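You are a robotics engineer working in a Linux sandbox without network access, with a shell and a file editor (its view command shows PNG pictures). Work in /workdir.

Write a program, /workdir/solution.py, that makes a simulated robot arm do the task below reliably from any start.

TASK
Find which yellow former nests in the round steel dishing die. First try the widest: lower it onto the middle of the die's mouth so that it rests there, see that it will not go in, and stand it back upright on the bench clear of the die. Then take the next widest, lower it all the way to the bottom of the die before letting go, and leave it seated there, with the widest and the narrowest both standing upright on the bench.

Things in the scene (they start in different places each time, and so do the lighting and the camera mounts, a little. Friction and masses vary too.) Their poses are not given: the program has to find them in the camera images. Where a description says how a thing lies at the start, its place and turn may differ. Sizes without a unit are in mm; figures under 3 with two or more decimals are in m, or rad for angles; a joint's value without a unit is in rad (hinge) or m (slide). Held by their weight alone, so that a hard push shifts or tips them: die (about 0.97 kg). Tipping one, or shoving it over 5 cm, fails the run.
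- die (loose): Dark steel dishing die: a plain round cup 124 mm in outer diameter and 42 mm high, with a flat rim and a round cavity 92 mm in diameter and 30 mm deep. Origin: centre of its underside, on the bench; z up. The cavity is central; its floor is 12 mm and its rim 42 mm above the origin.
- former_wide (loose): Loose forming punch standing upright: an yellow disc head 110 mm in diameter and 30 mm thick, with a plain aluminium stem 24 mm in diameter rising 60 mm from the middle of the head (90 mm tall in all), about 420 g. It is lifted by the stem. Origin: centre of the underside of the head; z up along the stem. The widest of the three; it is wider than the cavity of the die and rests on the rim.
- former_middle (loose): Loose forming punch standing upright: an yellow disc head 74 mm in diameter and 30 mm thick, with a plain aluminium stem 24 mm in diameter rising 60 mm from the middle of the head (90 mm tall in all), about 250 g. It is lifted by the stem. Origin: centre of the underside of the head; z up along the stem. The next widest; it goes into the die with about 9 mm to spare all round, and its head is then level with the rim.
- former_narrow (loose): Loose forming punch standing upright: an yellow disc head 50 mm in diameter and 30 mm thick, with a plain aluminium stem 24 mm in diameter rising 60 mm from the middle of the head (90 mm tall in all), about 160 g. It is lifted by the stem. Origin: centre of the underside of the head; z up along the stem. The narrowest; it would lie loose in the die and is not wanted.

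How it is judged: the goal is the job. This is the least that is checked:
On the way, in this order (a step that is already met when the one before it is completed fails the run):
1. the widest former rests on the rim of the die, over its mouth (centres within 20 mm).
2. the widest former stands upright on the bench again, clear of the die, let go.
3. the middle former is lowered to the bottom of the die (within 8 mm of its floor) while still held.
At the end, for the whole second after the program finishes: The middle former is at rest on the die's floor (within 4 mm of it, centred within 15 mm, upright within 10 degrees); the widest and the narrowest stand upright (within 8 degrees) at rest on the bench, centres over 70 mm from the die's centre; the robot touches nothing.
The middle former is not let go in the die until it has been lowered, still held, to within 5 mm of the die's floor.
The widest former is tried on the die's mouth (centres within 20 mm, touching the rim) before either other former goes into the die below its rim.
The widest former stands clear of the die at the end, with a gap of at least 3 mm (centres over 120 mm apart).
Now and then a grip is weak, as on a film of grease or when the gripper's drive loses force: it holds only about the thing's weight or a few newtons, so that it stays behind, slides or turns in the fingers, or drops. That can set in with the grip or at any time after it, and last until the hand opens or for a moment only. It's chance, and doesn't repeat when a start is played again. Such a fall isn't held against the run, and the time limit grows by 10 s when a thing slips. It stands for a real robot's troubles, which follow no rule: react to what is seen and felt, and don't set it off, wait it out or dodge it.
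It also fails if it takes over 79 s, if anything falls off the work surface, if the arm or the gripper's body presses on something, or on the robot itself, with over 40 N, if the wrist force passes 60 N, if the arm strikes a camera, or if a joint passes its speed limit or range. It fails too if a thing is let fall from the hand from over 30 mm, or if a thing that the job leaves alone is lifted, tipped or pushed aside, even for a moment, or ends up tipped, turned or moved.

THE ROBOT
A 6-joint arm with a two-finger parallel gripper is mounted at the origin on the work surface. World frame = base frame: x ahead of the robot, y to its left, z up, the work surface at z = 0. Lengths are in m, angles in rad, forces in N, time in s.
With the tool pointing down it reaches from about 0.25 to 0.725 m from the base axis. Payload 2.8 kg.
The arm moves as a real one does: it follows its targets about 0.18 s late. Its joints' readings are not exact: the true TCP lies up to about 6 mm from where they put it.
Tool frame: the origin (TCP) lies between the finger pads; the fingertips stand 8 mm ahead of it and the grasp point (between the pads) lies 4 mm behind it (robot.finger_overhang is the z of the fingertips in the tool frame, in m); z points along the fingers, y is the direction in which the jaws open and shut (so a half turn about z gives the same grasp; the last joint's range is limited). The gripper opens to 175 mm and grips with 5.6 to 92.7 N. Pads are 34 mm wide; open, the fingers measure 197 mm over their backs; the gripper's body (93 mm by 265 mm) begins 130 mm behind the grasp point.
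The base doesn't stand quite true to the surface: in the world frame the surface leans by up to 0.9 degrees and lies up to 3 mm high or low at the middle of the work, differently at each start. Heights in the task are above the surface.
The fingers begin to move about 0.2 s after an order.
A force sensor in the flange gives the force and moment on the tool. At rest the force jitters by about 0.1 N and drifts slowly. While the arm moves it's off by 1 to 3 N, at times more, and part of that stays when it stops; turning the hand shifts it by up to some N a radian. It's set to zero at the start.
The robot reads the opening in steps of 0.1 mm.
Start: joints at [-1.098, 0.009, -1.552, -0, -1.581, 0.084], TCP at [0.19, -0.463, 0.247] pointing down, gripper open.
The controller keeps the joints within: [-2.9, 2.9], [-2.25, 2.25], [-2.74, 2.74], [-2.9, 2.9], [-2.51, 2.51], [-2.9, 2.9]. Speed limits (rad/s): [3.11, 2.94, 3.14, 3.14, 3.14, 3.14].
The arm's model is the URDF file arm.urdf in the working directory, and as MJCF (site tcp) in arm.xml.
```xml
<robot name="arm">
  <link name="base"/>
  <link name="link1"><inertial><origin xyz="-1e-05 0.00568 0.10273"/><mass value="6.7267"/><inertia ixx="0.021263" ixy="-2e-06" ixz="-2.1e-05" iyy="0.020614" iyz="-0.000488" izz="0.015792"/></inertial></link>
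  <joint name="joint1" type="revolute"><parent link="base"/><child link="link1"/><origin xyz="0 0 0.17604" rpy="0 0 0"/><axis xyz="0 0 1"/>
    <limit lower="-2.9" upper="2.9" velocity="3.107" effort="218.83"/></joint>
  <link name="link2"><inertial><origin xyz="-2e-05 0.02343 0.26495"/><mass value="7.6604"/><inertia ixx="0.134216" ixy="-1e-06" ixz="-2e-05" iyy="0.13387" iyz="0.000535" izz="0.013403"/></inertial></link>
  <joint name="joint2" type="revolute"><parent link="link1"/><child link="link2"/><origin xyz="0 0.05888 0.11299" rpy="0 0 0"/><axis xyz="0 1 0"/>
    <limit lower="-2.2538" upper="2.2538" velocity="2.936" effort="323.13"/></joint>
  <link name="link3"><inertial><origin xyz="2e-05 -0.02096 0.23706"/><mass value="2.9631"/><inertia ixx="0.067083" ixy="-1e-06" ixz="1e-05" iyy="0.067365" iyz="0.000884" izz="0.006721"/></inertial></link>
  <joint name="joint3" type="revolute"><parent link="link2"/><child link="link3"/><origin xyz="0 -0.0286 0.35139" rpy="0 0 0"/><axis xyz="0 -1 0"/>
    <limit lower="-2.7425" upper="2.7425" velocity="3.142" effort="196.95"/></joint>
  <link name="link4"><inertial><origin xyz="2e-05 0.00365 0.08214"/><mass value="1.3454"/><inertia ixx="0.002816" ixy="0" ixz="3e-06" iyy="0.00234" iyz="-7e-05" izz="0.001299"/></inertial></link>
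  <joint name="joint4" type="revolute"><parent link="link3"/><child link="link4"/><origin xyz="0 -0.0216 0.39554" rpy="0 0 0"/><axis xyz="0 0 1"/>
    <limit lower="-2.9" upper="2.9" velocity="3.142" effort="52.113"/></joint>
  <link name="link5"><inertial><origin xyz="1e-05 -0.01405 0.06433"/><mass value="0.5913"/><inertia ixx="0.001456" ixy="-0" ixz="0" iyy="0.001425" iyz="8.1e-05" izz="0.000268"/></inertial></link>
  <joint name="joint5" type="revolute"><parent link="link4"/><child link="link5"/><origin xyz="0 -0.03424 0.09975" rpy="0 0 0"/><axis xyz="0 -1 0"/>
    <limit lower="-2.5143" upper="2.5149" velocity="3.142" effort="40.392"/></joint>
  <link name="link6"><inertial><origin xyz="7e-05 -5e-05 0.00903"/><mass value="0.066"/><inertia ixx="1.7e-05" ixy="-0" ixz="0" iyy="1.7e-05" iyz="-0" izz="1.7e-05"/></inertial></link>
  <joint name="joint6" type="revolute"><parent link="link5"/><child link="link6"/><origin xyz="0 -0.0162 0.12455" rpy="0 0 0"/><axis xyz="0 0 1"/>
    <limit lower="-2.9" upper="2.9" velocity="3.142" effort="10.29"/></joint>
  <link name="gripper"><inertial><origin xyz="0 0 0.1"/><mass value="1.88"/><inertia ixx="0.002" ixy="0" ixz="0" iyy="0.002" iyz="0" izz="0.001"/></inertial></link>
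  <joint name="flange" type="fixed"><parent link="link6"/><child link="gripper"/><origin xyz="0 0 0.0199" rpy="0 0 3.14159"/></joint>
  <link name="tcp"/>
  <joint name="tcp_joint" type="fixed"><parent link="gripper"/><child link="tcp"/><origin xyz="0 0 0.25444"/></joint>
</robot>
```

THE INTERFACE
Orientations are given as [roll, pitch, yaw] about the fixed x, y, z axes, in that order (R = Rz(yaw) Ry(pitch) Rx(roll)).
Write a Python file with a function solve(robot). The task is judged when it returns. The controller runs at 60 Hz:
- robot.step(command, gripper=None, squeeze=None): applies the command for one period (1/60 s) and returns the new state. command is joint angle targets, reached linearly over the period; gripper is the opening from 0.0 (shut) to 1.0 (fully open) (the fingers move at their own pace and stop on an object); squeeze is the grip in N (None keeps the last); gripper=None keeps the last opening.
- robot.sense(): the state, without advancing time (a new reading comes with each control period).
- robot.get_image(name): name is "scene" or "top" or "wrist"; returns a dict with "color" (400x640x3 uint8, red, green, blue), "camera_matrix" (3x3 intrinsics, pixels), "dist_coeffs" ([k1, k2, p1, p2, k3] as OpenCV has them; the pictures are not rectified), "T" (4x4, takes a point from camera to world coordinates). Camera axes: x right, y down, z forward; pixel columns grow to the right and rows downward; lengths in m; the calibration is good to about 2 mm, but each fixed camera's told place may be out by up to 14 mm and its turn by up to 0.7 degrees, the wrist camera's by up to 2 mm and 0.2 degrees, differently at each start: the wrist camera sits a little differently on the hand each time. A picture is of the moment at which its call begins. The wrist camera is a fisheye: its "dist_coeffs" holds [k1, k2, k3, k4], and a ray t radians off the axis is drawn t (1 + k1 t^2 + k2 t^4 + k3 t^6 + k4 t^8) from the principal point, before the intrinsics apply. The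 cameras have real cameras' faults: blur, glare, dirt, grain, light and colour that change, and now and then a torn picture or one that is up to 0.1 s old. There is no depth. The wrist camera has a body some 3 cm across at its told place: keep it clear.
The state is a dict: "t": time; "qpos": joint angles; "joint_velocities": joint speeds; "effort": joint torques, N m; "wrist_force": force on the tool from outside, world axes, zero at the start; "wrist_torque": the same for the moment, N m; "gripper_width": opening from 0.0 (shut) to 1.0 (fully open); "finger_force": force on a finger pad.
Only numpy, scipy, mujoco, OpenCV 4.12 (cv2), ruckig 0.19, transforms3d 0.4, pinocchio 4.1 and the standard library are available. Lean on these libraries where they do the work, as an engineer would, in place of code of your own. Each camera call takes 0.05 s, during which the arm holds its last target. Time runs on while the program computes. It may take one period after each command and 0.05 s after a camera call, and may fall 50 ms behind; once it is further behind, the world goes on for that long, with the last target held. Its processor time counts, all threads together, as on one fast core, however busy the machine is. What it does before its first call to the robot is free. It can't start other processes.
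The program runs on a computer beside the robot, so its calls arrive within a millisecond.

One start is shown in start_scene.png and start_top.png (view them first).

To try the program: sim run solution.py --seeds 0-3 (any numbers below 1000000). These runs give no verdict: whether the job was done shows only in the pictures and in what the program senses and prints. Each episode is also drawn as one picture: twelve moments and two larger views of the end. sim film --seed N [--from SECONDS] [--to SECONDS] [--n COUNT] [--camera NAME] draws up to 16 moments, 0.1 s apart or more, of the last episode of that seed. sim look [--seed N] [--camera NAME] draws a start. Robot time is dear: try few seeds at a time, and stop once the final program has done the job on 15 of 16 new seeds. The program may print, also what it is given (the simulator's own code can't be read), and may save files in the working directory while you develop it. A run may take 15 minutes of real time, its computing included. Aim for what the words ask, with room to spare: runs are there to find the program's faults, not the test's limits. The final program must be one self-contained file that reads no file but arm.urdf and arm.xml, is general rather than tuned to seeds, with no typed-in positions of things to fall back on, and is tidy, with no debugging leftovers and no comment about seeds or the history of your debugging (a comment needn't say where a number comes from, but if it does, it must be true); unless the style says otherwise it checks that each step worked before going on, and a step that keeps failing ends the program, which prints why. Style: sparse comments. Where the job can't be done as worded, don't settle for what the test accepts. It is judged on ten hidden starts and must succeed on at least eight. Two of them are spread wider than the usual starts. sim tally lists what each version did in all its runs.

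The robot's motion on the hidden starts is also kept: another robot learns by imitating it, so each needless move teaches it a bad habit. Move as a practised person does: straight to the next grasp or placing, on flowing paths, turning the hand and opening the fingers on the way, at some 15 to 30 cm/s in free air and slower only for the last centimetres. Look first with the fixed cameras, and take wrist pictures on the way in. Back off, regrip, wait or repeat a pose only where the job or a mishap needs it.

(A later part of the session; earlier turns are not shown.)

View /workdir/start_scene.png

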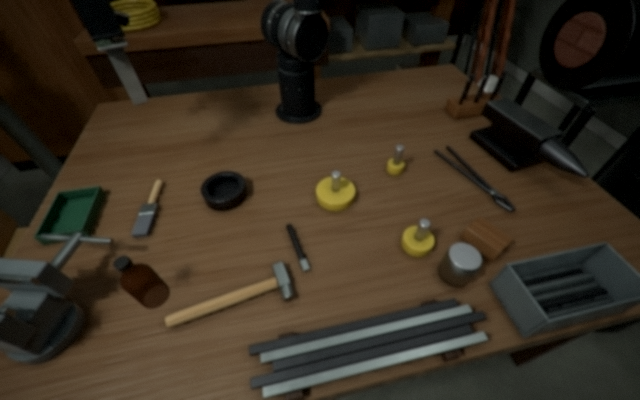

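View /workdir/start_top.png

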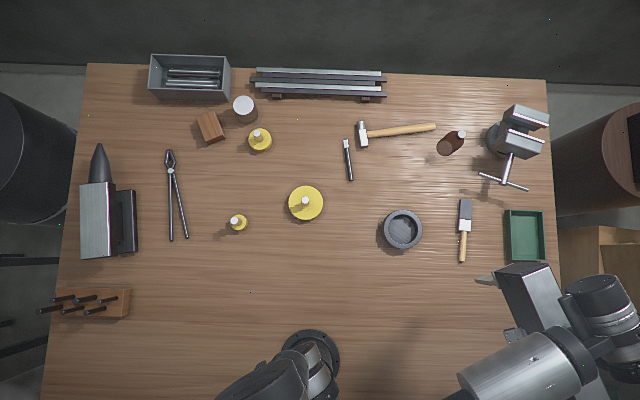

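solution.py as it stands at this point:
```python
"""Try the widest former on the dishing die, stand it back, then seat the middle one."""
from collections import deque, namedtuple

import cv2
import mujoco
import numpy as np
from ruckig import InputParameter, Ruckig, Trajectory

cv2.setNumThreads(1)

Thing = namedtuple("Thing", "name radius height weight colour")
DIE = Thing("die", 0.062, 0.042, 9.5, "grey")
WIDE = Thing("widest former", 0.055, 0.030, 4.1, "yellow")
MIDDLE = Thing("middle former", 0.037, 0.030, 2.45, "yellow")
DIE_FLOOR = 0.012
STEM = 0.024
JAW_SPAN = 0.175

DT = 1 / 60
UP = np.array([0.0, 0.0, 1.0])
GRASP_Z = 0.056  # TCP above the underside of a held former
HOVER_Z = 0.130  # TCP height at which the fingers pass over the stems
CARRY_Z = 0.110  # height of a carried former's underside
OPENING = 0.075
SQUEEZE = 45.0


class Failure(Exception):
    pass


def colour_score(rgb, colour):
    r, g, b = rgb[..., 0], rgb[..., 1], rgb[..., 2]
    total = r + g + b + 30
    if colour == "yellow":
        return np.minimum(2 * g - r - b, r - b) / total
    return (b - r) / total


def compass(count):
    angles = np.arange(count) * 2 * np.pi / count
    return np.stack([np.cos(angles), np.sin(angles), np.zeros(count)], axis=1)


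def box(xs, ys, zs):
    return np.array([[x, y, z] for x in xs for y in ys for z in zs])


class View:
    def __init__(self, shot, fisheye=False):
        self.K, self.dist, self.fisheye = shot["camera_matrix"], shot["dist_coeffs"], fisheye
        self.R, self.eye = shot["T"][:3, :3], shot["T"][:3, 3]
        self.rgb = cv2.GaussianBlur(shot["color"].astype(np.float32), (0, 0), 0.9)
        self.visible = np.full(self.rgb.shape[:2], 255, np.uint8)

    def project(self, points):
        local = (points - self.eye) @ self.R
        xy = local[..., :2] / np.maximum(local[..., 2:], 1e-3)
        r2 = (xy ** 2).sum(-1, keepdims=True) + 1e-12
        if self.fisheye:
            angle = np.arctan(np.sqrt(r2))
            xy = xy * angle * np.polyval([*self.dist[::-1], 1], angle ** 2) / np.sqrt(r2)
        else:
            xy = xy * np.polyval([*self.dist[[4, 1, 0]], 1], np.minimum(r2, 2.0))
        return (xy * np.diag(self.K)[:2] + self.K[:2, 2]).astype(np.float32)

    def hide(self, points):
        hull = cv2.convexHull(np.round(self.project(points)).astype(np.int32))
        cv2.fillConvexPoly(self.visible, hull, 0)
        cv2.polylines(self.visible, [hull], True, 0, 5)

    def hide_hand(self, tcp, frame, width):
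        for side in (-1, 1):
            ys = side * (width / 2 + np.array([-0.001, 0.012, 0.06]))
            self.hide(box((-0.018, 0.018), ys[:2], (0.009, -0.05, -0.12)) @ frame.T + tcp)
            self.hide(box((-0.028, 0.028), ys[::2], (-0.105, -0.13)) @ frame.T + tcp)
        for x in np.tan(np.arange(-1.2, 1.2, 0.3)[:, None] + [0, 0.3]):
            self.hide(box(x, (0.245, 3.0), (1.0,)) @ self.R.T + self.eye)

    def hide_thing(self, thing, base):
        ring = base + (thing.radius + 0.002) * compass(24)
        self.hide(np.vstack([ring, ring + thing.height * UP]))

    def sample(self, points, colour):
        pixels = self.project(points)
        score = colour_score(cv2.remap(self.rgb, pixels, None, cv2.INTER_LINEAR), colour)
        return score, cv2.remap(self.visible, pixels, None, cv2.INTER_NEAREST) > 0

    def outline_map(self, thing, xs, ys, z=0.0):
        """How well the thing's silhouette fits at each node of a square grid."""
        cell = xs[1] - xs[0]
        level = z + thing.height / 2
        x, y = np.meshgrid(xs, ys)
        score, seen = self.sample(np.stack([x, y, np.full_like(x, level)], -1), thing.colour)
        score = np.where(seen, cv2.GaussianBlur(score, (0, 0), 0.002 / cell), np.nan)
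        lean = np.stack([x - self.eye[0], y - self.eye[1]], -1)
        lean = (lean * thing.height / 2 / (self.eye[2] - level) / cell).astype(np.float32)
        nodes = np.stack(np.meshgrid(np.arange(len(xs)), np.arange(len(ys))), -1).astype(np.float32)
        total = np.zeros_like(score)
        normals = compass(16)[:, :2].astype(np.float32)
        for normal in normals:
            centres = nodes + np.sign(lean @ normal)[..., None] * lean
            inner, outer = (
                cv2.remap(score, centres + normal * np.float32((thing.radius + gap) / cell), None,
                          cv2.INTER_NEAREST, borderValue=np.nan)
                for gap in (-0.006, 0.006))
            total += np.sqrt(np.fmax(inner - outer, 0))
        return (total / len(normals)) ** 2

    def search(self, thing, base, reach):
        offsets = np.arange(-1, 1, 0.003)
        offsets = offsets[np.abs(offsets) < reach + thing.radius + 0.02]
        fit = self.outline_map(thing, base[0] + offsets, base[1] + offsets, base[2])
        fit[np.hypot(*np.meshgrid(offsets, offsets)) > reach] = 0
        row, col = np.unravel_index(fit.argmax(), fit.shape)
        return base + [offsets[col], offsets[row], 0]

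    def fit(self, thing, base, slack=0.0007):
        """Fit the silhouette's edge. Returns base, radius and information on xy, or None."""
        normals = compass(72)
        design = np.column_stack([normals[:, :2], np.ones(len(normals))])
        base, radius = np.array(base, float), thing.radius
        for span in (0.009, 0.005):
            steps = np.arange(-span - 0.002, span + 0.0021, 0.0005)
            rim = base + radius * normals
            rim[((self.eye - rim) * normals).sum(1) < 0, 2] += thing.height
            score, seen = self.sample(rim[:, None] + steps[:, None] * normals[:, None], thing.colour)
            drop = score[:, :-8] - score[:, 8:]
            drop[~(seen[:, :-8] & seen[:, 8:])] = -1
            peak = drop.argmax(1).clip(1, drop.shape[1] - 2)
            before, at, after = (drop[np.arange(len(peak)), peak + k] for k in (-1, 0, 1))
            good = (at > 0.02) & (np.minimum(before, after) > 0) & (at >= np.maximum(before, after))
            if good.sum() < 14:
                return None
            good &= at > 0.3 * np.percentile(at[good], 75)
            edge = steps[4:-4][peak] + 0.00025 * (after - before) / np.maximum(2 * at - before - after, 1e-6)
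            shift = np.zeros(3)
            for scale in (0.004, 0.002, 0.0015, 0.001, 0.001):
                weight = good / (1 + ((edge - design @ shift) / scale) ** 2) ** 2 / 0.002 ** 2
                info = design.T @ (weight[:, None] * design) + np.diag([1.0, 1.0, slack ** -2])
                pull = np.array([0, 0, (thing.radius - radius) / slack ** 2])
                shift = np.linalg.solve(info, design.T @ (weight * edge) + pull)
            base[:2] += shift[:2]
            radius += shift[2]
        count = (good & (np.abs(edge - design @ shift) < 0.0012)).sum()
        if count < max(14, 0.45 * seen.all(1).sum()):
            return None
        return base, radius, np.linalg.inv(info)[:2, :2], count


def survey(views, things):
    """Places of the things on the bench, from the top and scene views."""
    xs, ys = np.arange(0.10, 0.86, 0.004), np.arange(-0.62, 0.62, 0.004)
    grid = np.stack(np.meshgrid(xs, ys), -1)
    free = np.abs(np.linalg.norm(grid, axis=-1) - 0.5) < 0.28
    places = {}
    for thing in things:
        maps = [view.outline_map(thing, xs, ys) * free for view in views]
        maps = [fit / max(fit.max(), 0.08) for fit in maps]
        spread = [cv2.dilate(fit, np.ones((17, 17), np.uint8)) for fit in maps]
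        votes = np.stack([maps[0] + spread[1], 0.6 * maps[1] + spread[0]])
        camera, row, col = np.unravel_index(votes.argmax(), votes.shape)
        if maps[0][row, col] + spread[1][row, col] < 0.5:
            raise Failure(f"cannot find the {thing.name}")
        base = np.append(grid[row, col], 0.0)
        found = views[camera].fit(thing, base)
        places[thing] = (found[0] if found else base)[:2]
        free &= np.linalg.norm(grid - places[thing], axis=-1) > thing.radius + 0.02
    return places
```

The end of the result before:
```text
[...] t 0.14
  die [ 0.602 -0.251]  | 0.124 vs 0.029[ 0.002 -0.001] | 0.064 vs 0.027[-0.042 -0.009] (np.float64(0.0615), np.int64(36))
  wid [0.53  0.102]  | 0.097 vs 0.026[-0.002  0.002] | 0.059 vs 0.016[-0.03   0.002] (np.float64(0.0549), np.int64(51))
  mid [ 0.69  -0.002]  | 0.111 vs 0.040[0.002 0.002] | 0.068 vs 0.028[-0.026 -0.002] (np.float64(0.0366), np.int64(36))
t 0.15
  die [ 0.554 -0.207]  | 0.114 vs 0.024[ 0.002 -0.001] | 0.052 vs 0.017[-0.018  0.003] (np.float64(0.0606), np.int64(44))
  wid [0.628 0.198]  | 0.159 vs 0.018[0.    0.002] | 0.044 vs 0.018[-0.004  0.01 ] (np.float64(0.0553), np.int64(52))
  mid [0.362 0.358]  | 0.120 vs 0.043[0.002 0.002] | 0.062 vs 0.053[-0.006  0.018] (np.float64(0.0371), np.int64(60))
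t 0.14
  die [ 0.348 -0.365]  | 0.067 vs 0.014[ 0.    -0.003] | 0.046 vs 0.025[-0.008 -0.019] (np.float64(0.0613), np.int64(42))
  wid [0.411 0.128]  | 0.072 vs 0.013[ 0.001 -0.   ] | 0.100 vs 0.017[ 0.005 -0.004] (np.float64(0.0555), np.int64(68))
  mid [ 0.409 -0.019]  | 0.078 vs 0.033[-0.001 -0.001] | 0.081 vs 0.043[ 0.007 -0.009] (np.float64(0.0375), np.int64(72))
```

```bash
cd /workdir; python - <<'E'
s=open('solution.py').read()
s=s.replace('''        base = np.append(grid[row, col], 0.0)
        found = views[camera].fit(thing, base)
        places[thing] = (found[0] if found else base)[:2]
''','''        places[thing] = grid[row, col]
''').replace("camera, row, col =","_, row, col =").replace("np.ones((17, 17)","np.ones((23, 23)")
open('solution.py','w').write(s)
E
cat > exp1.py <<'E'
import sys,os,time,pickle
sys.path.insert(0,'/workdir')
from solution import *
LOG={'st':[],'im':[]}
def solve(robot):
    m=mujoco.MjModel.from_xml_path('arm.xml');d=mujoco.MjData(m)
    def fk(q):
        d.qpos[:]=q;mujoco.mj_kinematics(m,d);return d.site_xpos[0].copy(),d.site_xmat[0].reshape(3,3).copy()
    S={'s':robot.sense()};q=S['s']['qpos'].copy();p,R=fk(q);tw=np.arctan2(R[1,0],R[0,0])-np.arctan2(p[1],p[0])
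    S.update(q=q,p=p,g=1.)
    def step(p):
        a=np.arctan2(p[1],p[0])+tw;c,s=np.cos(a),np.sin(a);Rt=np.array([[c,s,0],[s,-c,0],[0,0,-1]])
        q=S['q'].copy();J=np.zeros((6,6))
        for _ in range(3):
            x,R=fk(q);mujoco.mj_comPos(m,d);mujoco.mj_jacSite(m,d,J[:3],J[3:],0)
            q+=np.linalg.solve(J,np.r_[p-x,.5*np.cross(R.T,Rt.T).sum(0)])
        S['q']=q;S['p']=p;S['s']=robot.step(q,S['g'],SQUEEZE);LOG['st'].append(dict(S['s'],cmd=p.copy(),tcp=fk(S['s']['qpos'])[0],g=S['g']))
    def pic(tag):
        s=robot.sense();im=robot.get_image('wrist');x,R=fk(s['qpos']);LOG['im'].append(dict(im=im,s=s,tcp=x,R=R,tag=tag))
        return im,x,R,s
    def go(b,T,tag=None,every=12,stop=None):
        a=S['p'].copy();n=int(T*60)
        for i in range(1,n+1):
            u=i/n;step(a+(np.array(b)-a)*u**3*(10-15*u+6*u*u))
            if tag and i%every==0:pic(tag)
    def wait(T):
        for i in range(int(T*60)):step(S['p'])
    def see(th,xy):
        im,x,R,s=pic('see');v=View(im,True);v.hide_hand(x,R,s['gripper_width']*.175)
        b=v.search(th,np.r_[xy,0],.04);f=v.fit(th,b,.002);print(th.name,xy,b,f and (f[0],f[1],f[3]));return (f[0] if f else b)[:2]
    def touch(v):
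        wait(.3);f0=S['s']['wrist_force'][2]
        for i in range(200):
            step(S['p']-UP*v*DT)
            if S['s']['wrist_force'][2]-f0>3:break
        x=fk(S['s']['qpos'])[0];print('touch',S['s']['t'],x,S['p']);S['p']=np.r_[S['p'][:2],x[2]];wait(.7)
    P=survey([View(robot.get_image('top')),View(robot.get_image('scene'))],[DIE,WIDE,MIDDLE]);LOG['P']={k.name:v for k,v in P.items()}
    S['g']=OPENING/.175
    go([*P[DIE],.14],2,'a');wait(.5);die=see(DIE,P[DIE])
    go([*P[WIDE],.14],2,'a');wait(.5);w=see(WIDE,P[WIDE])
    go([*w,GRASP_Z],1,'d');wait(.3);see(WIDE,w);S['g']=0;wait(1.2);pic('held')
    go([*w,.166],1,'h');go([*die,.166],2,'h');go([*die,.112],.8,'h');touch(.012);pic('rest')
    go([*die,.166],1,'h');go([*w,.166],2);go([*w,.062],1);touch(.02);S['g']=OPENING/.175;wait(.8);go([*w,.14],.8)
    go([*P[MIDDLE],.14],1.5,'a');wait(.5);w=see(MIDDLE,P[MIDDLE])
    go([*w,GRASP_Z],1,'d');wait(.3);see(MIDDLE,w);S['g']=0;wait(1.2);pic('held')
    go([*w,.166],1,'h');go([*die,.166],2,'h');go([*die,.082],1.2,'h');touch(.012);pic('rest');S['g']=OPENING/.175;wait(.8);go([*die,.14],.8,'e');pic('end')
    pickle.dump(LOG,open('data/e%d.pkl'%(time.time()*1000),'wb'))
E
sim run exp1.py --seeds 0-2; ls pics
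```

```text
seed 0: stopped at 41.32 s: the program stopped with an error, or used up its computing time (41.32 s, 0.08 s of it while the program computed)
  peaks (forces smoothed over 0.04 s; joint_speed as a share of its limit): {'wrist_N': 30.63, 'joint_speed': 0.25}
  printed:
    Traceback (most recent call last):
      File "/workdir/exp1.py", line 47, in solve
        pickle.dump(LOG,open('data/e%d.pkl'%(time.time()*1000),'wb'))
        ~~~~~~~~~~~^^^^^^^^^^^^^^^^^^^^^^^^^^^^^^^^^^^^^^^^^^^^^^^^^^
    OSError: [Errno 27] File too large
    die [ 0.572 -0.184] [ 0.556 -0.176  0.   ] (array([ 0.55832219, -0.17521088,  0.        ]), np.float64(0.058855536187489926), np.int64(33))
    widest former [0.572 0.128] [0.604 0.127 0.   ] None
    widest former [0.604 0.127] [0.633 0.153 0.   ] None
    touch 17.5167 [ 0.55833337 -0.17516476  0.07409181] [ 0.55832219 -0.17521088  0.072     ]
    touch 24.15 [0.60402076 0.12698795 0.03887353] [0.604      0.127      0.03533333]
    middle former [ 0.596 -0.008] [ 0.577 -0.006  0.   ] (array([ 0.57974617, -0.00399566,  0.        ]), np.float64(0.03704173644651149), np.int64(40))
    middle former [ 0.57974617 -0.00399566] [ 0.57574617 -0.00799566  0.        ] None
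    touch 38.7167 [ 0.55837113 -0.17536108  0.06663434] [ 0.55832219 -0.17521088  0.0644    ]
seed 1: stopped at 38.55 s: the program stopped with an error, or used up its computing time (38.55 s, 0.08 s of it while the program computed)
  peaks (forces smoothed over 0.04 s; joint_speed as a share of its limit): {'wrist_N': 21.25, 'joint_speed': 0.3}
  printed:
    Traceback (most recent call last):
      File "/workdir/exp1.py", line 47, in solve
        pickle.dump(LOG,open('data/e%d.pkl'%(time.time()*1000),'wb'))
        ~~~~~~~~~~~^^^^^^^^^^^^^^^^^^^^^^^^^^^^^^^^^^^^^^^^^^^^^^^^^^
    OSError: [Errno 27] File too large
    die [ 0.556 -0.092] [ 0.558 -0.102  0.   ] (array([ 0.56342226, -0.10009207,  0.        ]), np.float64(0.06047350729297416), np.int64(56))
    widest former [0.524 0.104] [0.532 0.088 0.   ] (array([0.53132114, 0.09133313, 0.        ]), np.float64(0.05479521505708999), np.int64(61))
    widest former [0.53132114 0.09133313] [0.53632114 0.08733313 0.        ] (array([0.5321507 , 0.09011969, 0.        ]), np.float64(0.05416206512399422), np.int64(31))
    touch 15.55 [ 0.56343737 -0.10015528  0.09776522] [ 0.56342226 -0.10009207  0.0956    ]
    touch 21.3167 [0.53129418 0.09138258 0.05611556] [0.53132114 0.09133313 0.05266667]
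    middle former [0.384 0.18 ] [0.386 0.164 0.   ] (array([0.38990428, 0.16430184, 0.        ]), np.float64(0.03699033115574425), np.int64(65))
    middle former [0.38990428 0.16430184] [0.38890428 0.16030184 0.        ] (array([0.39082331, 0.16310823, 0.        ]), np.float64(0.036511764869140075), np.int64(46))
    touch 35.95 [ 0.56344128 -0.10007281  0.06573666] [ 0.56342226 -0.10009207  0.0636    ]
seed 2: stopped at 39.07 s: the program stopped with an error, or used up its computing time (39.07 s, 0.08 s of it while the program computed)
  peaks (forces smoothed over 0.04 s; joint_speed as a share of its limit): {'wrist_N': 15.48, 'joint_speed': 0.43}
  printed:
    Traceback (most recent call last):
      File "/workdir/exp1.py", line 47, in solve
        pickle.dump(LOG,open('data/e%d.pkl'%(time.time()*1000),'wb'))
        ~~~~~~~~~~~^^^^^^^^^^^^^^^^^^^^^^^^^^^^^^^^^^^^^^^^^^^^^^^^^^
    OSError: [Errno 27] File too large
    die [ 0.412 -0.256] [ 0.399 -0.248  0.   ] (array([ 0.40043839, -0.24951842,  0.        ]), np.float64(0.05917922436387879), np.int64(33))
    widest former [0.624 0.04 ] [0.602 0.045 0.   ] (array([0.60479153, 0.04271419, 0.        ]), np.float64(0.053981502795439354), np.int64(55))
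    widest former [0.60479153 0.04271419] [0.60379153 0.04171419 0.        ] (array([0.60482996, 0.04234804, 0.        ]), np.float64(0.05406702751514852), np.int64(28))
    touch 15.7667 [ 0.40047517 -0.24957124  0.09514836] [ 0.40043839 -0.24951842  0.093     ]
    touch 21.5333 [0.60476618 0.04282436 0.05615911] [0.60479153 0.04271419 0.05266667]
    middle former [0.352 0.356] [0.333 0.343 0.   ] (array([0.33484842, 0.34546293, 0.        ]), np.float64(0.03629404672995187), np.int64(59))
    middle former [0.33484842 0.34546293] [0.33684842 0.34146293 0.        ] (array([0.33553466, 0.34543407, 0.        ]), np.float64(0.036004975255408855), np.int64(50))
    touch 36.4667 [ 0.40054175 -0.24961864  0.06222117] [ 0.40043839 -0.24951842  0.06      ]
seed 0 drawn, picture: /workdir/pics/film_15_0.png
seed 1 drawn, picture: /workdir/pics/film_15_1.png
seed 2 drawn, picture: /workdir/pics/film_15_2.png
3 run
film_15_0.png
film_15_1.png
film_15_2.png
```

```bash
cd /workdir; ls -la data | grep ' e'; cat > t4.py <<'E'
import pickle,glob
# salvage the truncated logs
for f in sorted(glob.glob('data/e*.pkl')):
    u=pickle._Unpickler(open(f,'rb'))
    try:u.load()
    except Exception as e:
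        st=[x for s in u.metastack for x in s]+list(u.stack)
        S=[x for x in st if isinstance(x,list) and x and isinstance(x[0],dict) and 'cmd' in x[0]][0]
        I=[x for x in st if isinstance(x,dict) and 'tag' in x]
        print(f,len(S),len(I));pickle.dump(dict(st=S,im=I),open(f.replace('/e','/s'),'wb'))
E
python t4.py
```

View /workdir/pics/film_15_0.png

```text
-rw-r--r-- 1 agent agent 67108864 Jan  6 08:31 e1799224290921.pkl
-rw-r--r-- 1 agent agent 67108864 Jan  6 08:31 e1799224293082.pkl
-rw-r--r-- 1 agent agent 67108864 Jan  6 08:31 e1799224293765.pkl
data/e1799224290921.pkl 2180 85
data/e1799224293082.pkl 2014 85
data/e1799224293765.pkl 2045 85
```

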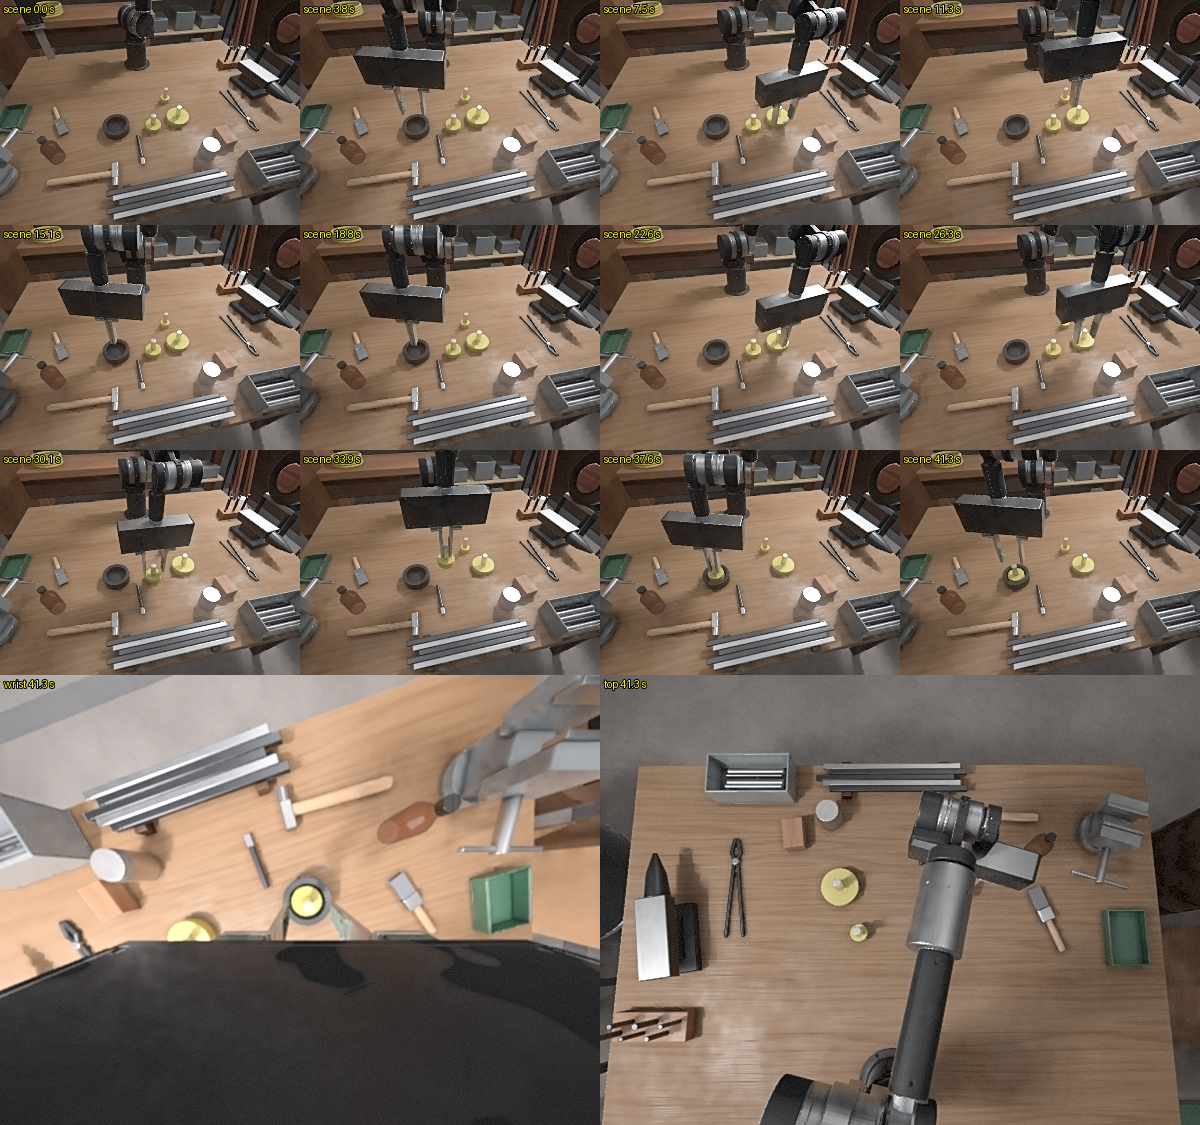

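```bash
cd /workdir; rm data/e*.pkl; cat > t5.py <<'E'
import pickle,glob,cv2,numpy as np
from solution import *
rows=[]
for f in sorted(glob.glob('data/s*.pkl')):
    L=pickle.load(open(f,'rb'));r=[];r2=[]
    for e in L['im']:
        if e['tag'] in('see','held','rest'):
            v=View(e['im'],True);v.hide_hand(e['tcp'],e['R'],e['s']['gripper_width']*.175)
            I=e['im']['color'][...,::-1].copy();y=cv2.cvtColor(np.clip(colour_score(v.rgb,'yellow')*700+60,0,255).astype('u1'),cv2.COLOR_GRAY2BGR)
            y[v.visible==0,0]=200
            z=lambda a:cv2.resize(a[140:290,255:405],None,fx=1.6,fy=1.6)
            r.append(z(I));r2.append(z(y))
    rows+=[np.hstack(r[:8]),np.hstack(r2[:8])]
w=min(r.shape[1] for r in rows)
cv2.imwrite('a.png',np.vstack([r[:,:w] for r in rows]))
L=pickle.load(open(sorted(glob.glob('data/s*.pkl'))[1],'rb'))
for s in L['st']:
    t=s['t']
    if (8.5<t<15 and round(t*60)%6==0) or (15.2<t<16.2 and round(t*60)%2==0)or 21.1<t<21.7 or(21.7<t<23 and round(t*60)%6==0):
        print('%.2f cmdz %.4f z %.4f dxy %.4f F'%(t,s['cmd'][2],s['tcp'][2],np.linalg.norm((s['cmd']-s['tcp'])[:2])),s['wrist_force'].round(1),'g %.2f w %.1f ff %.1f'%(s['g'],s['gripper_width']*175,s['finger_force']))
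E
python t5.py
```

View /workdir/a.png

```text
8.60 cmdz 0.0560 z 0.0561 dxy 0.0004 F [1.4 4.4 1.2] g 0.00 w 23.3 ff 45.0
8.70 cmdz 0.0560 z 0.0561 dxy 0.0004 F [1.3 4.4 1.4] g 0.00 w 23.3 ff 45.0
8.80 cmdz 0.0560 z 0.0561 dxy 0.0004 F [1.2 4.2 1. ] g 0.00 w 23.3 ff 45.0
8.90 cmdz 0.0560 z 0.0561 dxy 0.0004 F [1.6 4.4 1.7] g 0.00 w 23.3 ff 45.0
9.00 cmdz 0.0560 z 0.0561 dxy 0.0004 F [1.6 4.1 1.6] g 0.00 w 23.3 ff 45.0
9.20 cmdz 0.0563 z 0.0561 dxy 0.0004 F [1.4 4.4 1.2] g 0.00 w 23.3 ff 45.0
9.30 cmdz 0.0599 z 0.0561 dxy 0.0004 F [1.6 4.2 1.5] g 0.00 w 23.3 ff 45.0
9.40 cmdz 0.0639 z 0.0561 dxy 0.0004 F [3.  4.6 0.3] g 0.00 w 23.3 ff 45.0
9.50 cmdz 0.0764 z 0.0571 dxy 0.0022 F [ 0.9  4.8 -6.2] g 0.00 w 23.3 ff 45.0
9.70 cmdz 0.1041 z 0.0793 dxy 0.0007 F [ 1.7  4.8 -3.1] g 0.00 w 23.3 ff 45.0
9.80 cmdz 0.1246 z 0.0932 dxy 0.0001 F [ 1.2  4.2 -4.3] g 0.00 w 23.3 ff 45.0
9.90 cmdz 0.1342 z 0.1101 dxy 0.0002 F [ 0.5  4.4 -4.5] g 0.00 w 23.3 ff 45.0
10.00 cmdz 0.1504 z 0.1259 dxy 0.0009 F [ 2.3  5.3 -4.2] g 0.00 w 23.3 ff 45.0
10.20 cmdz 0.1639 z 0.1519 dxy 0.0006 F [ 1.7  4.9 -2.2] g 0.00 w 23.3 ff 45.0
10.30 cmdz 0.1660 z 0.1593 dxy 0.0005 F [ 1.8  4.4 -3.8] g 0.00 w 23.3 ff 45.0
10.40 cmdz 0.1660 z 0.1633 dxy 0.0001 F [ 1.4  5.  -3.9] g 0.00 w 23.3 ff 45.0
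10.50 cmdz 0.1660 z 0.1649 dxy 0.0004 F [ 1.4  4.9 -4. ] g 0.00 w 23.3 ff 45.0
10.70 cmdz 0.1660 z 0.1655 dxy 0.0032 F [ 1.3  5.  -4.1] g 0.00 w 23.3 ff 45.0
10.80 cmdz 0.1660 z 0.1657 dxy 0.0070 F [ 0.9  5.6 -4.4] g 0.00 w 23.3 ff 45.0
10.90 cmdz 0.1660 z 0.1658 dxy 0.0072 F [ 1.4  5.4 -3.8] g 0.00 w 23.3 ff 45.0
11.00 cmdz 0.1660 z 0.1659 dxy 0.0121 F [ 1.1  4.9 -4.2] g 0.00 w 23.3 ff 45.0
11.20 cmdz 0.1660 z 0.1667 dxy 0.0159 F [ 1.2  4.4 -3.9] g 0.00 w 23.3 ff 45.0
11.30 cmdz 0.1660 z 0.1673 dxy 0.0226 F [ 0.7  6.2 -4.4] g 0.00 w 23.3 ff 45.0
11.40 cmdz 0.1660 z 0.1678 dxy 0.0189 F [ 1.7  4.6 -4.5] g 0.00 w 23.3 ff 45.0
11.50 cmdz 0.1660 z 0.1672 dxy 0.0242 F [ 1.1  4.8 -4.5] g 0.00 w 23.3 ff 45.0
11.70 cmdz 0.1660 z 0.1663 dxy 0.0231 F [ 1.2  3.1 -4.9] g 0.00 w 23.3 ff 45.0
11.80 cmdz 0.1660 z 0.1661 dxy 0.0278 F [ 1.3  5.3 -4.2] g 0.00 w 23.3 ff 45.0
11.90 cmdz 0.1660 z 0.1661 dxy 0.0210 F [ 1.3  4.5 -3. ] g 0.00 w 23.3 ff 45.0
12.00 cmdz 0.1660 z 0.1659 dxy 0.0230 F [ 2.3  3.1 -4.8] g 0.00 w 23.3 ff 45.0
12.20 cmdz 0.1660 z 0.1660 dxy 0.0170 F [ 1.8  3.4 -3.9] g 0.00 w 23.3 ff 45.0
12.30 cmdz 0.1660 z 0.1659 dxy 0.0170 F [ 1.8  4.3 -3.7] g 0.00 w 23.3 ff 45.0
12.40 cmdz 0.1660 z 0.1660 dxy 0.0114 F [ 1.8  2.8 -3.5] g 0.00 w 23.3 ff 45.0
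12.50 cmdz 0.1660 z 0.1659 dxy 0.0096 F [ 1.3  3.8 -3.7] g 0.00 w 23.3 ff 45.0
12.70 cmdz 0.1660 z 0.1660 dxy 0.0039 F [ 1.4  3.3 -3.3] g 0.00 w 23.3 ff 45.0
12.80 cmdz 0.1660 z 0.1659 dxy 0.0021 F [ 1.6  3.6 -4.1] g 0.00 w 23.3 ff 45.0
12.90 cmdz 0.1660 z 0.1660 dxy 0.0009 F [ 2.   3.9 -4.1] g 0.00 w 23.3 ff 45.0
13.00 cmdz 0.1647 z 0.1660 dxy 0.0005 F [ 1.7  3.4 -4.1] g 0.00 w 23.3 ff 45.0
13.20 cmdz 0.1547 z 0.1648 dxy 0.0003 F [ 1.2  3.4 -3. ] g 0.00 w 23.3 ff 45.0
13.30 cmdz 0.1432 z 0.1604 dxy 0.0006 F [ 1.9  4.2 -2.4] g 0.00 w 23.3 ff 45.0
13.40 cmdz 0.1369 z 0.1515 dxy 0.0005 F [ 1.8  3.1 -3.6] g 0.00 w 23.3 ff 45.0
13.50 cmdz 0.1251 z 0.1419 dxy 0.0005 F [ 0.7  3.6 -3.9] g 0.00 w 23.3 ff 45.0
13.70 cmdz 0.1139 z 0.1233 dxy 0.0004 F [ 1.3  3.4 -5.9] g 0.00 w 23.3 ff 45.0
13.80 cmdz 0.1120 z 0.1174 dxy 0.0005 F [ 1.8  3.2 -4.8] g 0.00 w 23.3 ff 45.0
13.90 cmdz 0.1120 z 0.1140 dxy 0.0002 F [ 1.6  3.7 -4.7] g 0.00 w 23.3 ff 45.0
14.00 cmdz 0.1120 z 0.1127 dxy 0.0001 F [ 1.7  3.6 -4.3] g 0.00 w 23.3 ff 45.0
14.10 cmdz 0.1120 z 0.1125 dxy 0.0002 F [ 1.1  3.9 -4. ] g 0.00 w 23.3 ff 45.0
14.20 cmdz 0.1118 z 0.1124 dxy 0.0002 F [ 1.6  3.8 -4.1] g 0.00 w 23.3 ff 45.0
14.30 cmdz 0.1106 z 0.1122 dxy 0.0002 F [ 1.5  3.6 -3.7] g 0.00 w 23.3 ff 45.0
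14.40 cmdz 0.1094 z 0.1115 dxy 0.0002 F [ 1.4  3.7 -3.8] g 0.00 w 23.3 ff 45.0
14.50 cmdz 0.1082 z 0.1103 dxy 0.0001 F [ 1.2  4.  -4.5] g 0.00 w 23.3 ff 45.0
14.60 cmdz 0.1070 z 0.1090 dxy 0.0001 F [ 1.7  3.7 -4.2] g 0.00 w 23.3 ff 45.0
14.70 cmdz 0.1058 z 0.1078 dxy 0.0001 F [ 2.   3.7 -4. ] g 0.00 w 23.3 ff 45.0
14.80 cmdz 0.1046 z 0.1067 dxy 0.0001 F [ 1.5  3.7 -4.1] g 0.00 w 23.3 ff 45.0
14.90 cmdz 0.1034 z 0.1055 dxy 0.0001 F [ 1.5  3.8 -4. ] g 0.00 w 23.3 ff 45.0
15.23 cmdz 0.0994 z 0.1015 dxy 0.0001 F [ 1.2  3.6 -3.8] g 0.00 w 23.3 ff 45.0
15.27 cmdz 0.0990 z 0.1011 dxy 0.0001 F [ 1.3  3.8 -3.9] g 0.00 w 23.3 ff 45.0
15.30 cmdz 0.0986 z 0.1007 dxy 0.0001 F [ 1.1  3.7 -4.4] g 0.00 w 23.3 ff 45.0
15.33 cmdz 0.0982 z 0.1003 dxy 0.0001 F [ 1.5  3.6 -4.3] g 0.00 w 23.3 ff 45.0
15.37 cmdz 0.0978 z 0.0999 dxy 0.0000 F [ 1.7  3.  -3.8] g 0.00 w 23.3 ff 45.0
15.40 cmdz 0.0974 z 0.0995 dxy 0.0001 F [ 1.9  3.5 -3.9] g 0.00 w 23.3 ff 45.0
15.43 cmdz 0.0970 z 0.0991 dxy 0.0001 F [ 1.6  3.3 -3.5] g 0.00 w 23.3 ff 45.0
15.47 cmdz 0.0966 z 0.0987 dxy 0.0001 F [ 1.7  3.2 -3.9] g 0.00 w 23.3 ff 45.0
15.50 cmdz 0.0962 z 0.0983 dxy 0.0001 F [ 1.8  3.2 -4.2] g 0.00 w 23.3 ff 45.0
15.53 cmdz 0.0958 z 0.0979 dxy 0.0001 F [ 1.5  3.5 -4.1] g 0.00 w 23.3 ff 45.0
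15.57 cmdz 0.0978 z 0.0977 dxy 0.0001 F [-0.1  4.9  6. ] g 0.00 w 23.3 ff 45.0
15.60 cmdz 0.0978 z 0.0977 dxy 0.0002 F [-0.3  4.5  6.4] g 0.00 w 23.3 ff 45.0
15.63 cmdz 0.0978 z 0.0977 dxy 0.0003 F [0.2 4.2 5.5] g 0.00 w 23.3 ff 45.0
15.67 cmdz 0.0978 z 0.0977 dxy 0.0003 F [0.1 4.2 5.6] g 0.00 w 23.3 ff 45.0
15.70 cmdz 0.0978 z 0.0977 dxy 0.0003 F [0.3 4.  5.5] g 0.00 w 23.3 ff 45.0
15.73 cmdz 0.0978 z 0.0977 dxy 0.0003 F [0.4 4.5 5.6] g 0.00 w 23.3 ff 45.0
15.77 cmdz 0.0978 z 0.0977 dxy 0.0003 F [0.5 4.4 5.7] g 0.00 w 23.3 ff 45.0
15.80 cmdz 0.0978 z 0.0977 dxy 0.0003 F [0.4 4.3 5.5] g 0.00 w 23.3 ff 45.0
15.83 cmdz 0.0978 z 0.0977 dxy 0.0003 F [0.3 4.4 5.8] g 0.00 w 23.3 ff 45.0
15.87 cmdz 0.0978 z 0.0977 dxy 0.0003 F [0.3 4.1 5.6] g 0.00 w 23.3 ff 45.0
15.90 cmdz 0.0978 z 0.0977 dxy 0.0003 F [0.4 4.3 5.8] g 0.00 w 23.3 ff 45.0
15.93 cmdz 0.0978 z 0.0977 dxy 0.0003 F [0.1 4.4 5.7] g 0.00 w 23.3 ff 45.0
15.97 cmdz 0.0978 z 0.0977 dxy 0.0003 F [0.1 4.6 5.6] g 0.00 w 23.3 ff 45.0
16.00 cmdz 0.0978 z 0.0977 dxy 0.0003 F [0.2 4.2 5.5] g 0.00 w 23.3 ff 45.0
16.03 cmdz 0.0978 z 0.0977 dxy 0.0003 F [-0.2  4.3  5.5] g 0.00 w 23.3 ff 45.0
16.07 cmdz 0.0978 z 0.0977 dxy 0.0003 F [0.1 4.5 5.6] g 0.00 w 23.3 ff 45.0
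16.10 cmdz 0.0978 z 0.0977 dxy 0.0003 F [0.5 4.4 5.9] g 0.00 w 23.3 ff 45.0
16.13 cmdz 0.0978 z 0.0977 dxy 0.0003 F [0.  4.6 5.6] g 0.00 w 23.3 ff 45.0
16.17 cmdz 0.0978 z 0.0977 dxy 0.0003 F [0.4 4.4 5.8] g 0.00 w 23.3 ff 45.0
21.12 cmdz 0.0567 z 0.0603 dxy 0.0003 F [ 1.2  4.6 -4. ] g 0.00 w 23.3 ff 45.0
21.13 cmdz 0.0563 z 0.0599 dxy 0.0002 F [ 1.1  4.8 -3.9] g 0.00 w 23.3 ff 45.0
21.15 cmdz 0.0560 z 0.0596 dxy 0.0002 F [ 1.3  4.6 -4.5] g 0.00 w 23.3 ff 45.0
21.17 cmdz 0.0557 z 0.0592 dxy 0.0002 F [ 1.2  4.7 -4. ] g 0.00 w 23.3 ff 45.0
21.18 cmdz 0.0553 z 0.0589 dxy 0.0001 F [ 1.2  4.4 -4.4] g 0.00 w 23.3 ff 45.0
21.20 cmdz 0.0550 z 0.0585 dxy 0.0001 F [ 1.4  4.9 -4.2] g 0.00 w 23.3 ff 45.0
21.22 cmdz 0.0547 z 0.0582 dxy 0.0001 F [ 1.3  4.6 -3.9] g 0.00 w 23.3 ff 45.0
21.23 cmdz 0.0543 z 0.0578 dxy 0.0001 F [ 1.1  4.9 -4.2] g 0.00 w 23.3 ff 45.0
21.25 cmdz 0.0540 z 0.0575 dxy 0.0001 F [ 1.5  4.6 -4.2] g 0.00 w 23.3 ff 45.0
21.27 cmdz 0.0537 z 0.0571 dxy 0.0001 F [ 1.7  4.8 -4.3] g 0.00 w 23.3 ff 45.0
21.28 cmdz 0.0533 z 0.0568 dxy 0.0001 F [ 1.5  4.8 -4.1] g 0.00 w 23.3 ff 45.0
21.30 cmdz 0.0530 z 0.0564 dxy 0.0001 F [ 1.2  4.9 -3.9] g 0.00 w 23.3 ff 45.0
21.32 cmdz 0.0527 z 0.0561 dxy 0.0001 F [ 0.6  4.2 -0.3] g 0.00 w 23.3 ff 45.1
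21.33 cmdz 0.0561 z 0.0560 dxy 0.0000 F [-0.8  4.1 14.9] g 0.00 w 23.3 ff 45.0
21.35 cmdz 0.0561 z 0.0560 dxy 0.0000 F [-2.5  4.6 21.3] g 0.00 w 23.3 ff 45.0
21.37 cmdz 0.0561 z 0.0560 dxy 0.0000 F [-2.3  4.2 21.2] g 0.00 w 23.3 ff 45.0
21.38 cmdz 0.0561 z 0.0560 dxy 0.0000 F [-2.8  3.9 21.1] g 0.00 w 23.3 ff 45.0
21.40 cmdz 0.0561 z 0.0560 dxy 0.0000 F [-2.7  4.4 21. ] g 0.00 w 23.3 ff 45.0
21.42 cmdz 0.0561 z 0.0560 dxy 0.0001 F [-2.7  4.2 21.4] g 0.00 w 23.3 ff 45.0
21.43 cmdz 0.0561 z 0.0560 dxy 0.0000 F [-3.2  4.2 21.4] g 0.00 w 23.3 ff 45.0
21.45 cmdz 0.0561 z 0.0560 dxy 0.0001 F [-2.9  4.2 21.2] g 0.00 w 23.3 ff 45.0
21.47 cmdz 0.0561 z 0.0560 dxy 0.0001 F [-2.9  4.1 21. ] g 0.00 w 23.3 ff 45.0
21.48 cmdz 0.0561 z 0.0560 dxy 0.0001 F [-2.9  4.3 21.1] g 0.00 w 23.3 ff 45.0
21.50 cmdz 0.0561 z 0.0560 dxy 0.0001 F [-3.1  4.  21.5] g 0.00 w 23.3 ff 45.0
21.52 cmdz 0.0561 z 0.0560 dxy 0.0000 F [-3.   4.1 21.3] g 0.00 w 23.3 ff 45.0
21.53 cmdz 0.0561 z 0.0560 dxy 0.0000 F [-3.1  4.  21.3] g 0.00 w 23.3 ff 45.0
21.55 cmdz 0.0561 z 0.0560 dxy 0.0000 F [-2.8  4.4 21.3] g 0.00 w 23.3 ff 45.0
21.57 cmdz 0.0561 z 0.0560 dxy 0.0000 F [-3.1  3.9 21.2] g 0.00 w 23.3 ff 45.0
21.58 cmdz 0.0561 z 0.0560 dxy 0.0001 F [-2.7  4.1 21. ] g 0.00 w 23.3 ff 45.0
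21.60 cmdz 0.0561 z 0.0560 dxy 0.0001 F [-3.  4. 21.] g 0.00 w 23.3 ff 45.0
21.62 cmdz 0.0561 z 0.0560 dxy 0.0001 F [-3.1  4.4 21.4] g 0.00 w 23.3 ff 45.0
21.63 cmdz 0.0561 z 0.0560 dxy 0.0000 F [-2.6  4.  21.5] g 0.00 w 23.3 ff 45.0
21.65 cmdz 0.0561 z 0.0560 dxy 0.0001 F [-3.   4.3 21.2] g 0.00 w 23.3 ff 45.0
21.67 cmdz 0.0561 z 0.0560 dxy 0.0001 F [-3.1  4.  21.4] g 0.00 w 23.3 ff 45.0
21.68 cmdz 0.0561 z 0.0560 dxy 0.0001 F [-2.8  4.2 21.4] g 0.00 w 23.3 ff 45.0
21.80 cmdz 0.0561 z 0.0560 dxy 0.0001 F [-3.   4.1 21.4] g 0.00 w 23.3 ff 45.0
21.90 cmdz 0.0561 z 0.0560 dxy 0.0001 F [-2.5  4.4 21.3] g 0.00 w 23.3 ff 45.0
22.00 cmdz 0.0561 z 0.0560 dxy 0.0001 F [-2.7  4.  21.5] g 0.00 w 23.3 ff 45.0
22.10 cmdz 0.0561 z 0.0560 dxy 0.0000 F [-2.8  4.1 21.3] g 0.43 w 23.3 ff 45.0
22.20 cmdz 0.0561 z 0.0560 dxy 0.0000 F [-2.9  3.9 21.6] g 0.43 w 23.3 ff 45.0
22.30 cmdz 0.0561 z 0.0557 dxy 0.0001 F [ 0.7  4.7 -0.8] g 0.43 w 35.2 ff 0.0
22.40 cmdz 0.0561 z 0.0558 dxy 0.0001 F [1.  5.1 0.5] g 0.43 w 58.9 ff 0.0
22.50 cmdz 0.0561 z 0.0558 dxy 0.0001 F [1.3 4.9 0.7] g 0.43 w 72.9 ff 0.0
22.60 cmdz 0.0561 z 0.0558 dxy 0.0001 F [1.2 5.1 0.7] g 0.43 w 74.7 ff 0.0
22.70 cmdz 0.0561 z 0.0558 dxy 0.0001 F [1.1 4.6 0.5] g 0.43 w 75.0 ff 0.0
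22.80 cmdz 0.0561 z 0.0558 dxy 0.0001 F [1.1 5.  0.4] g 0.43 w 75.0 ff 0.0
22.90 cmdz 0.0569 z 0.0558 dxy 0.0001 F [1.4 4.9 0.5] g 0.43 w 75.0 ff 0.0
```

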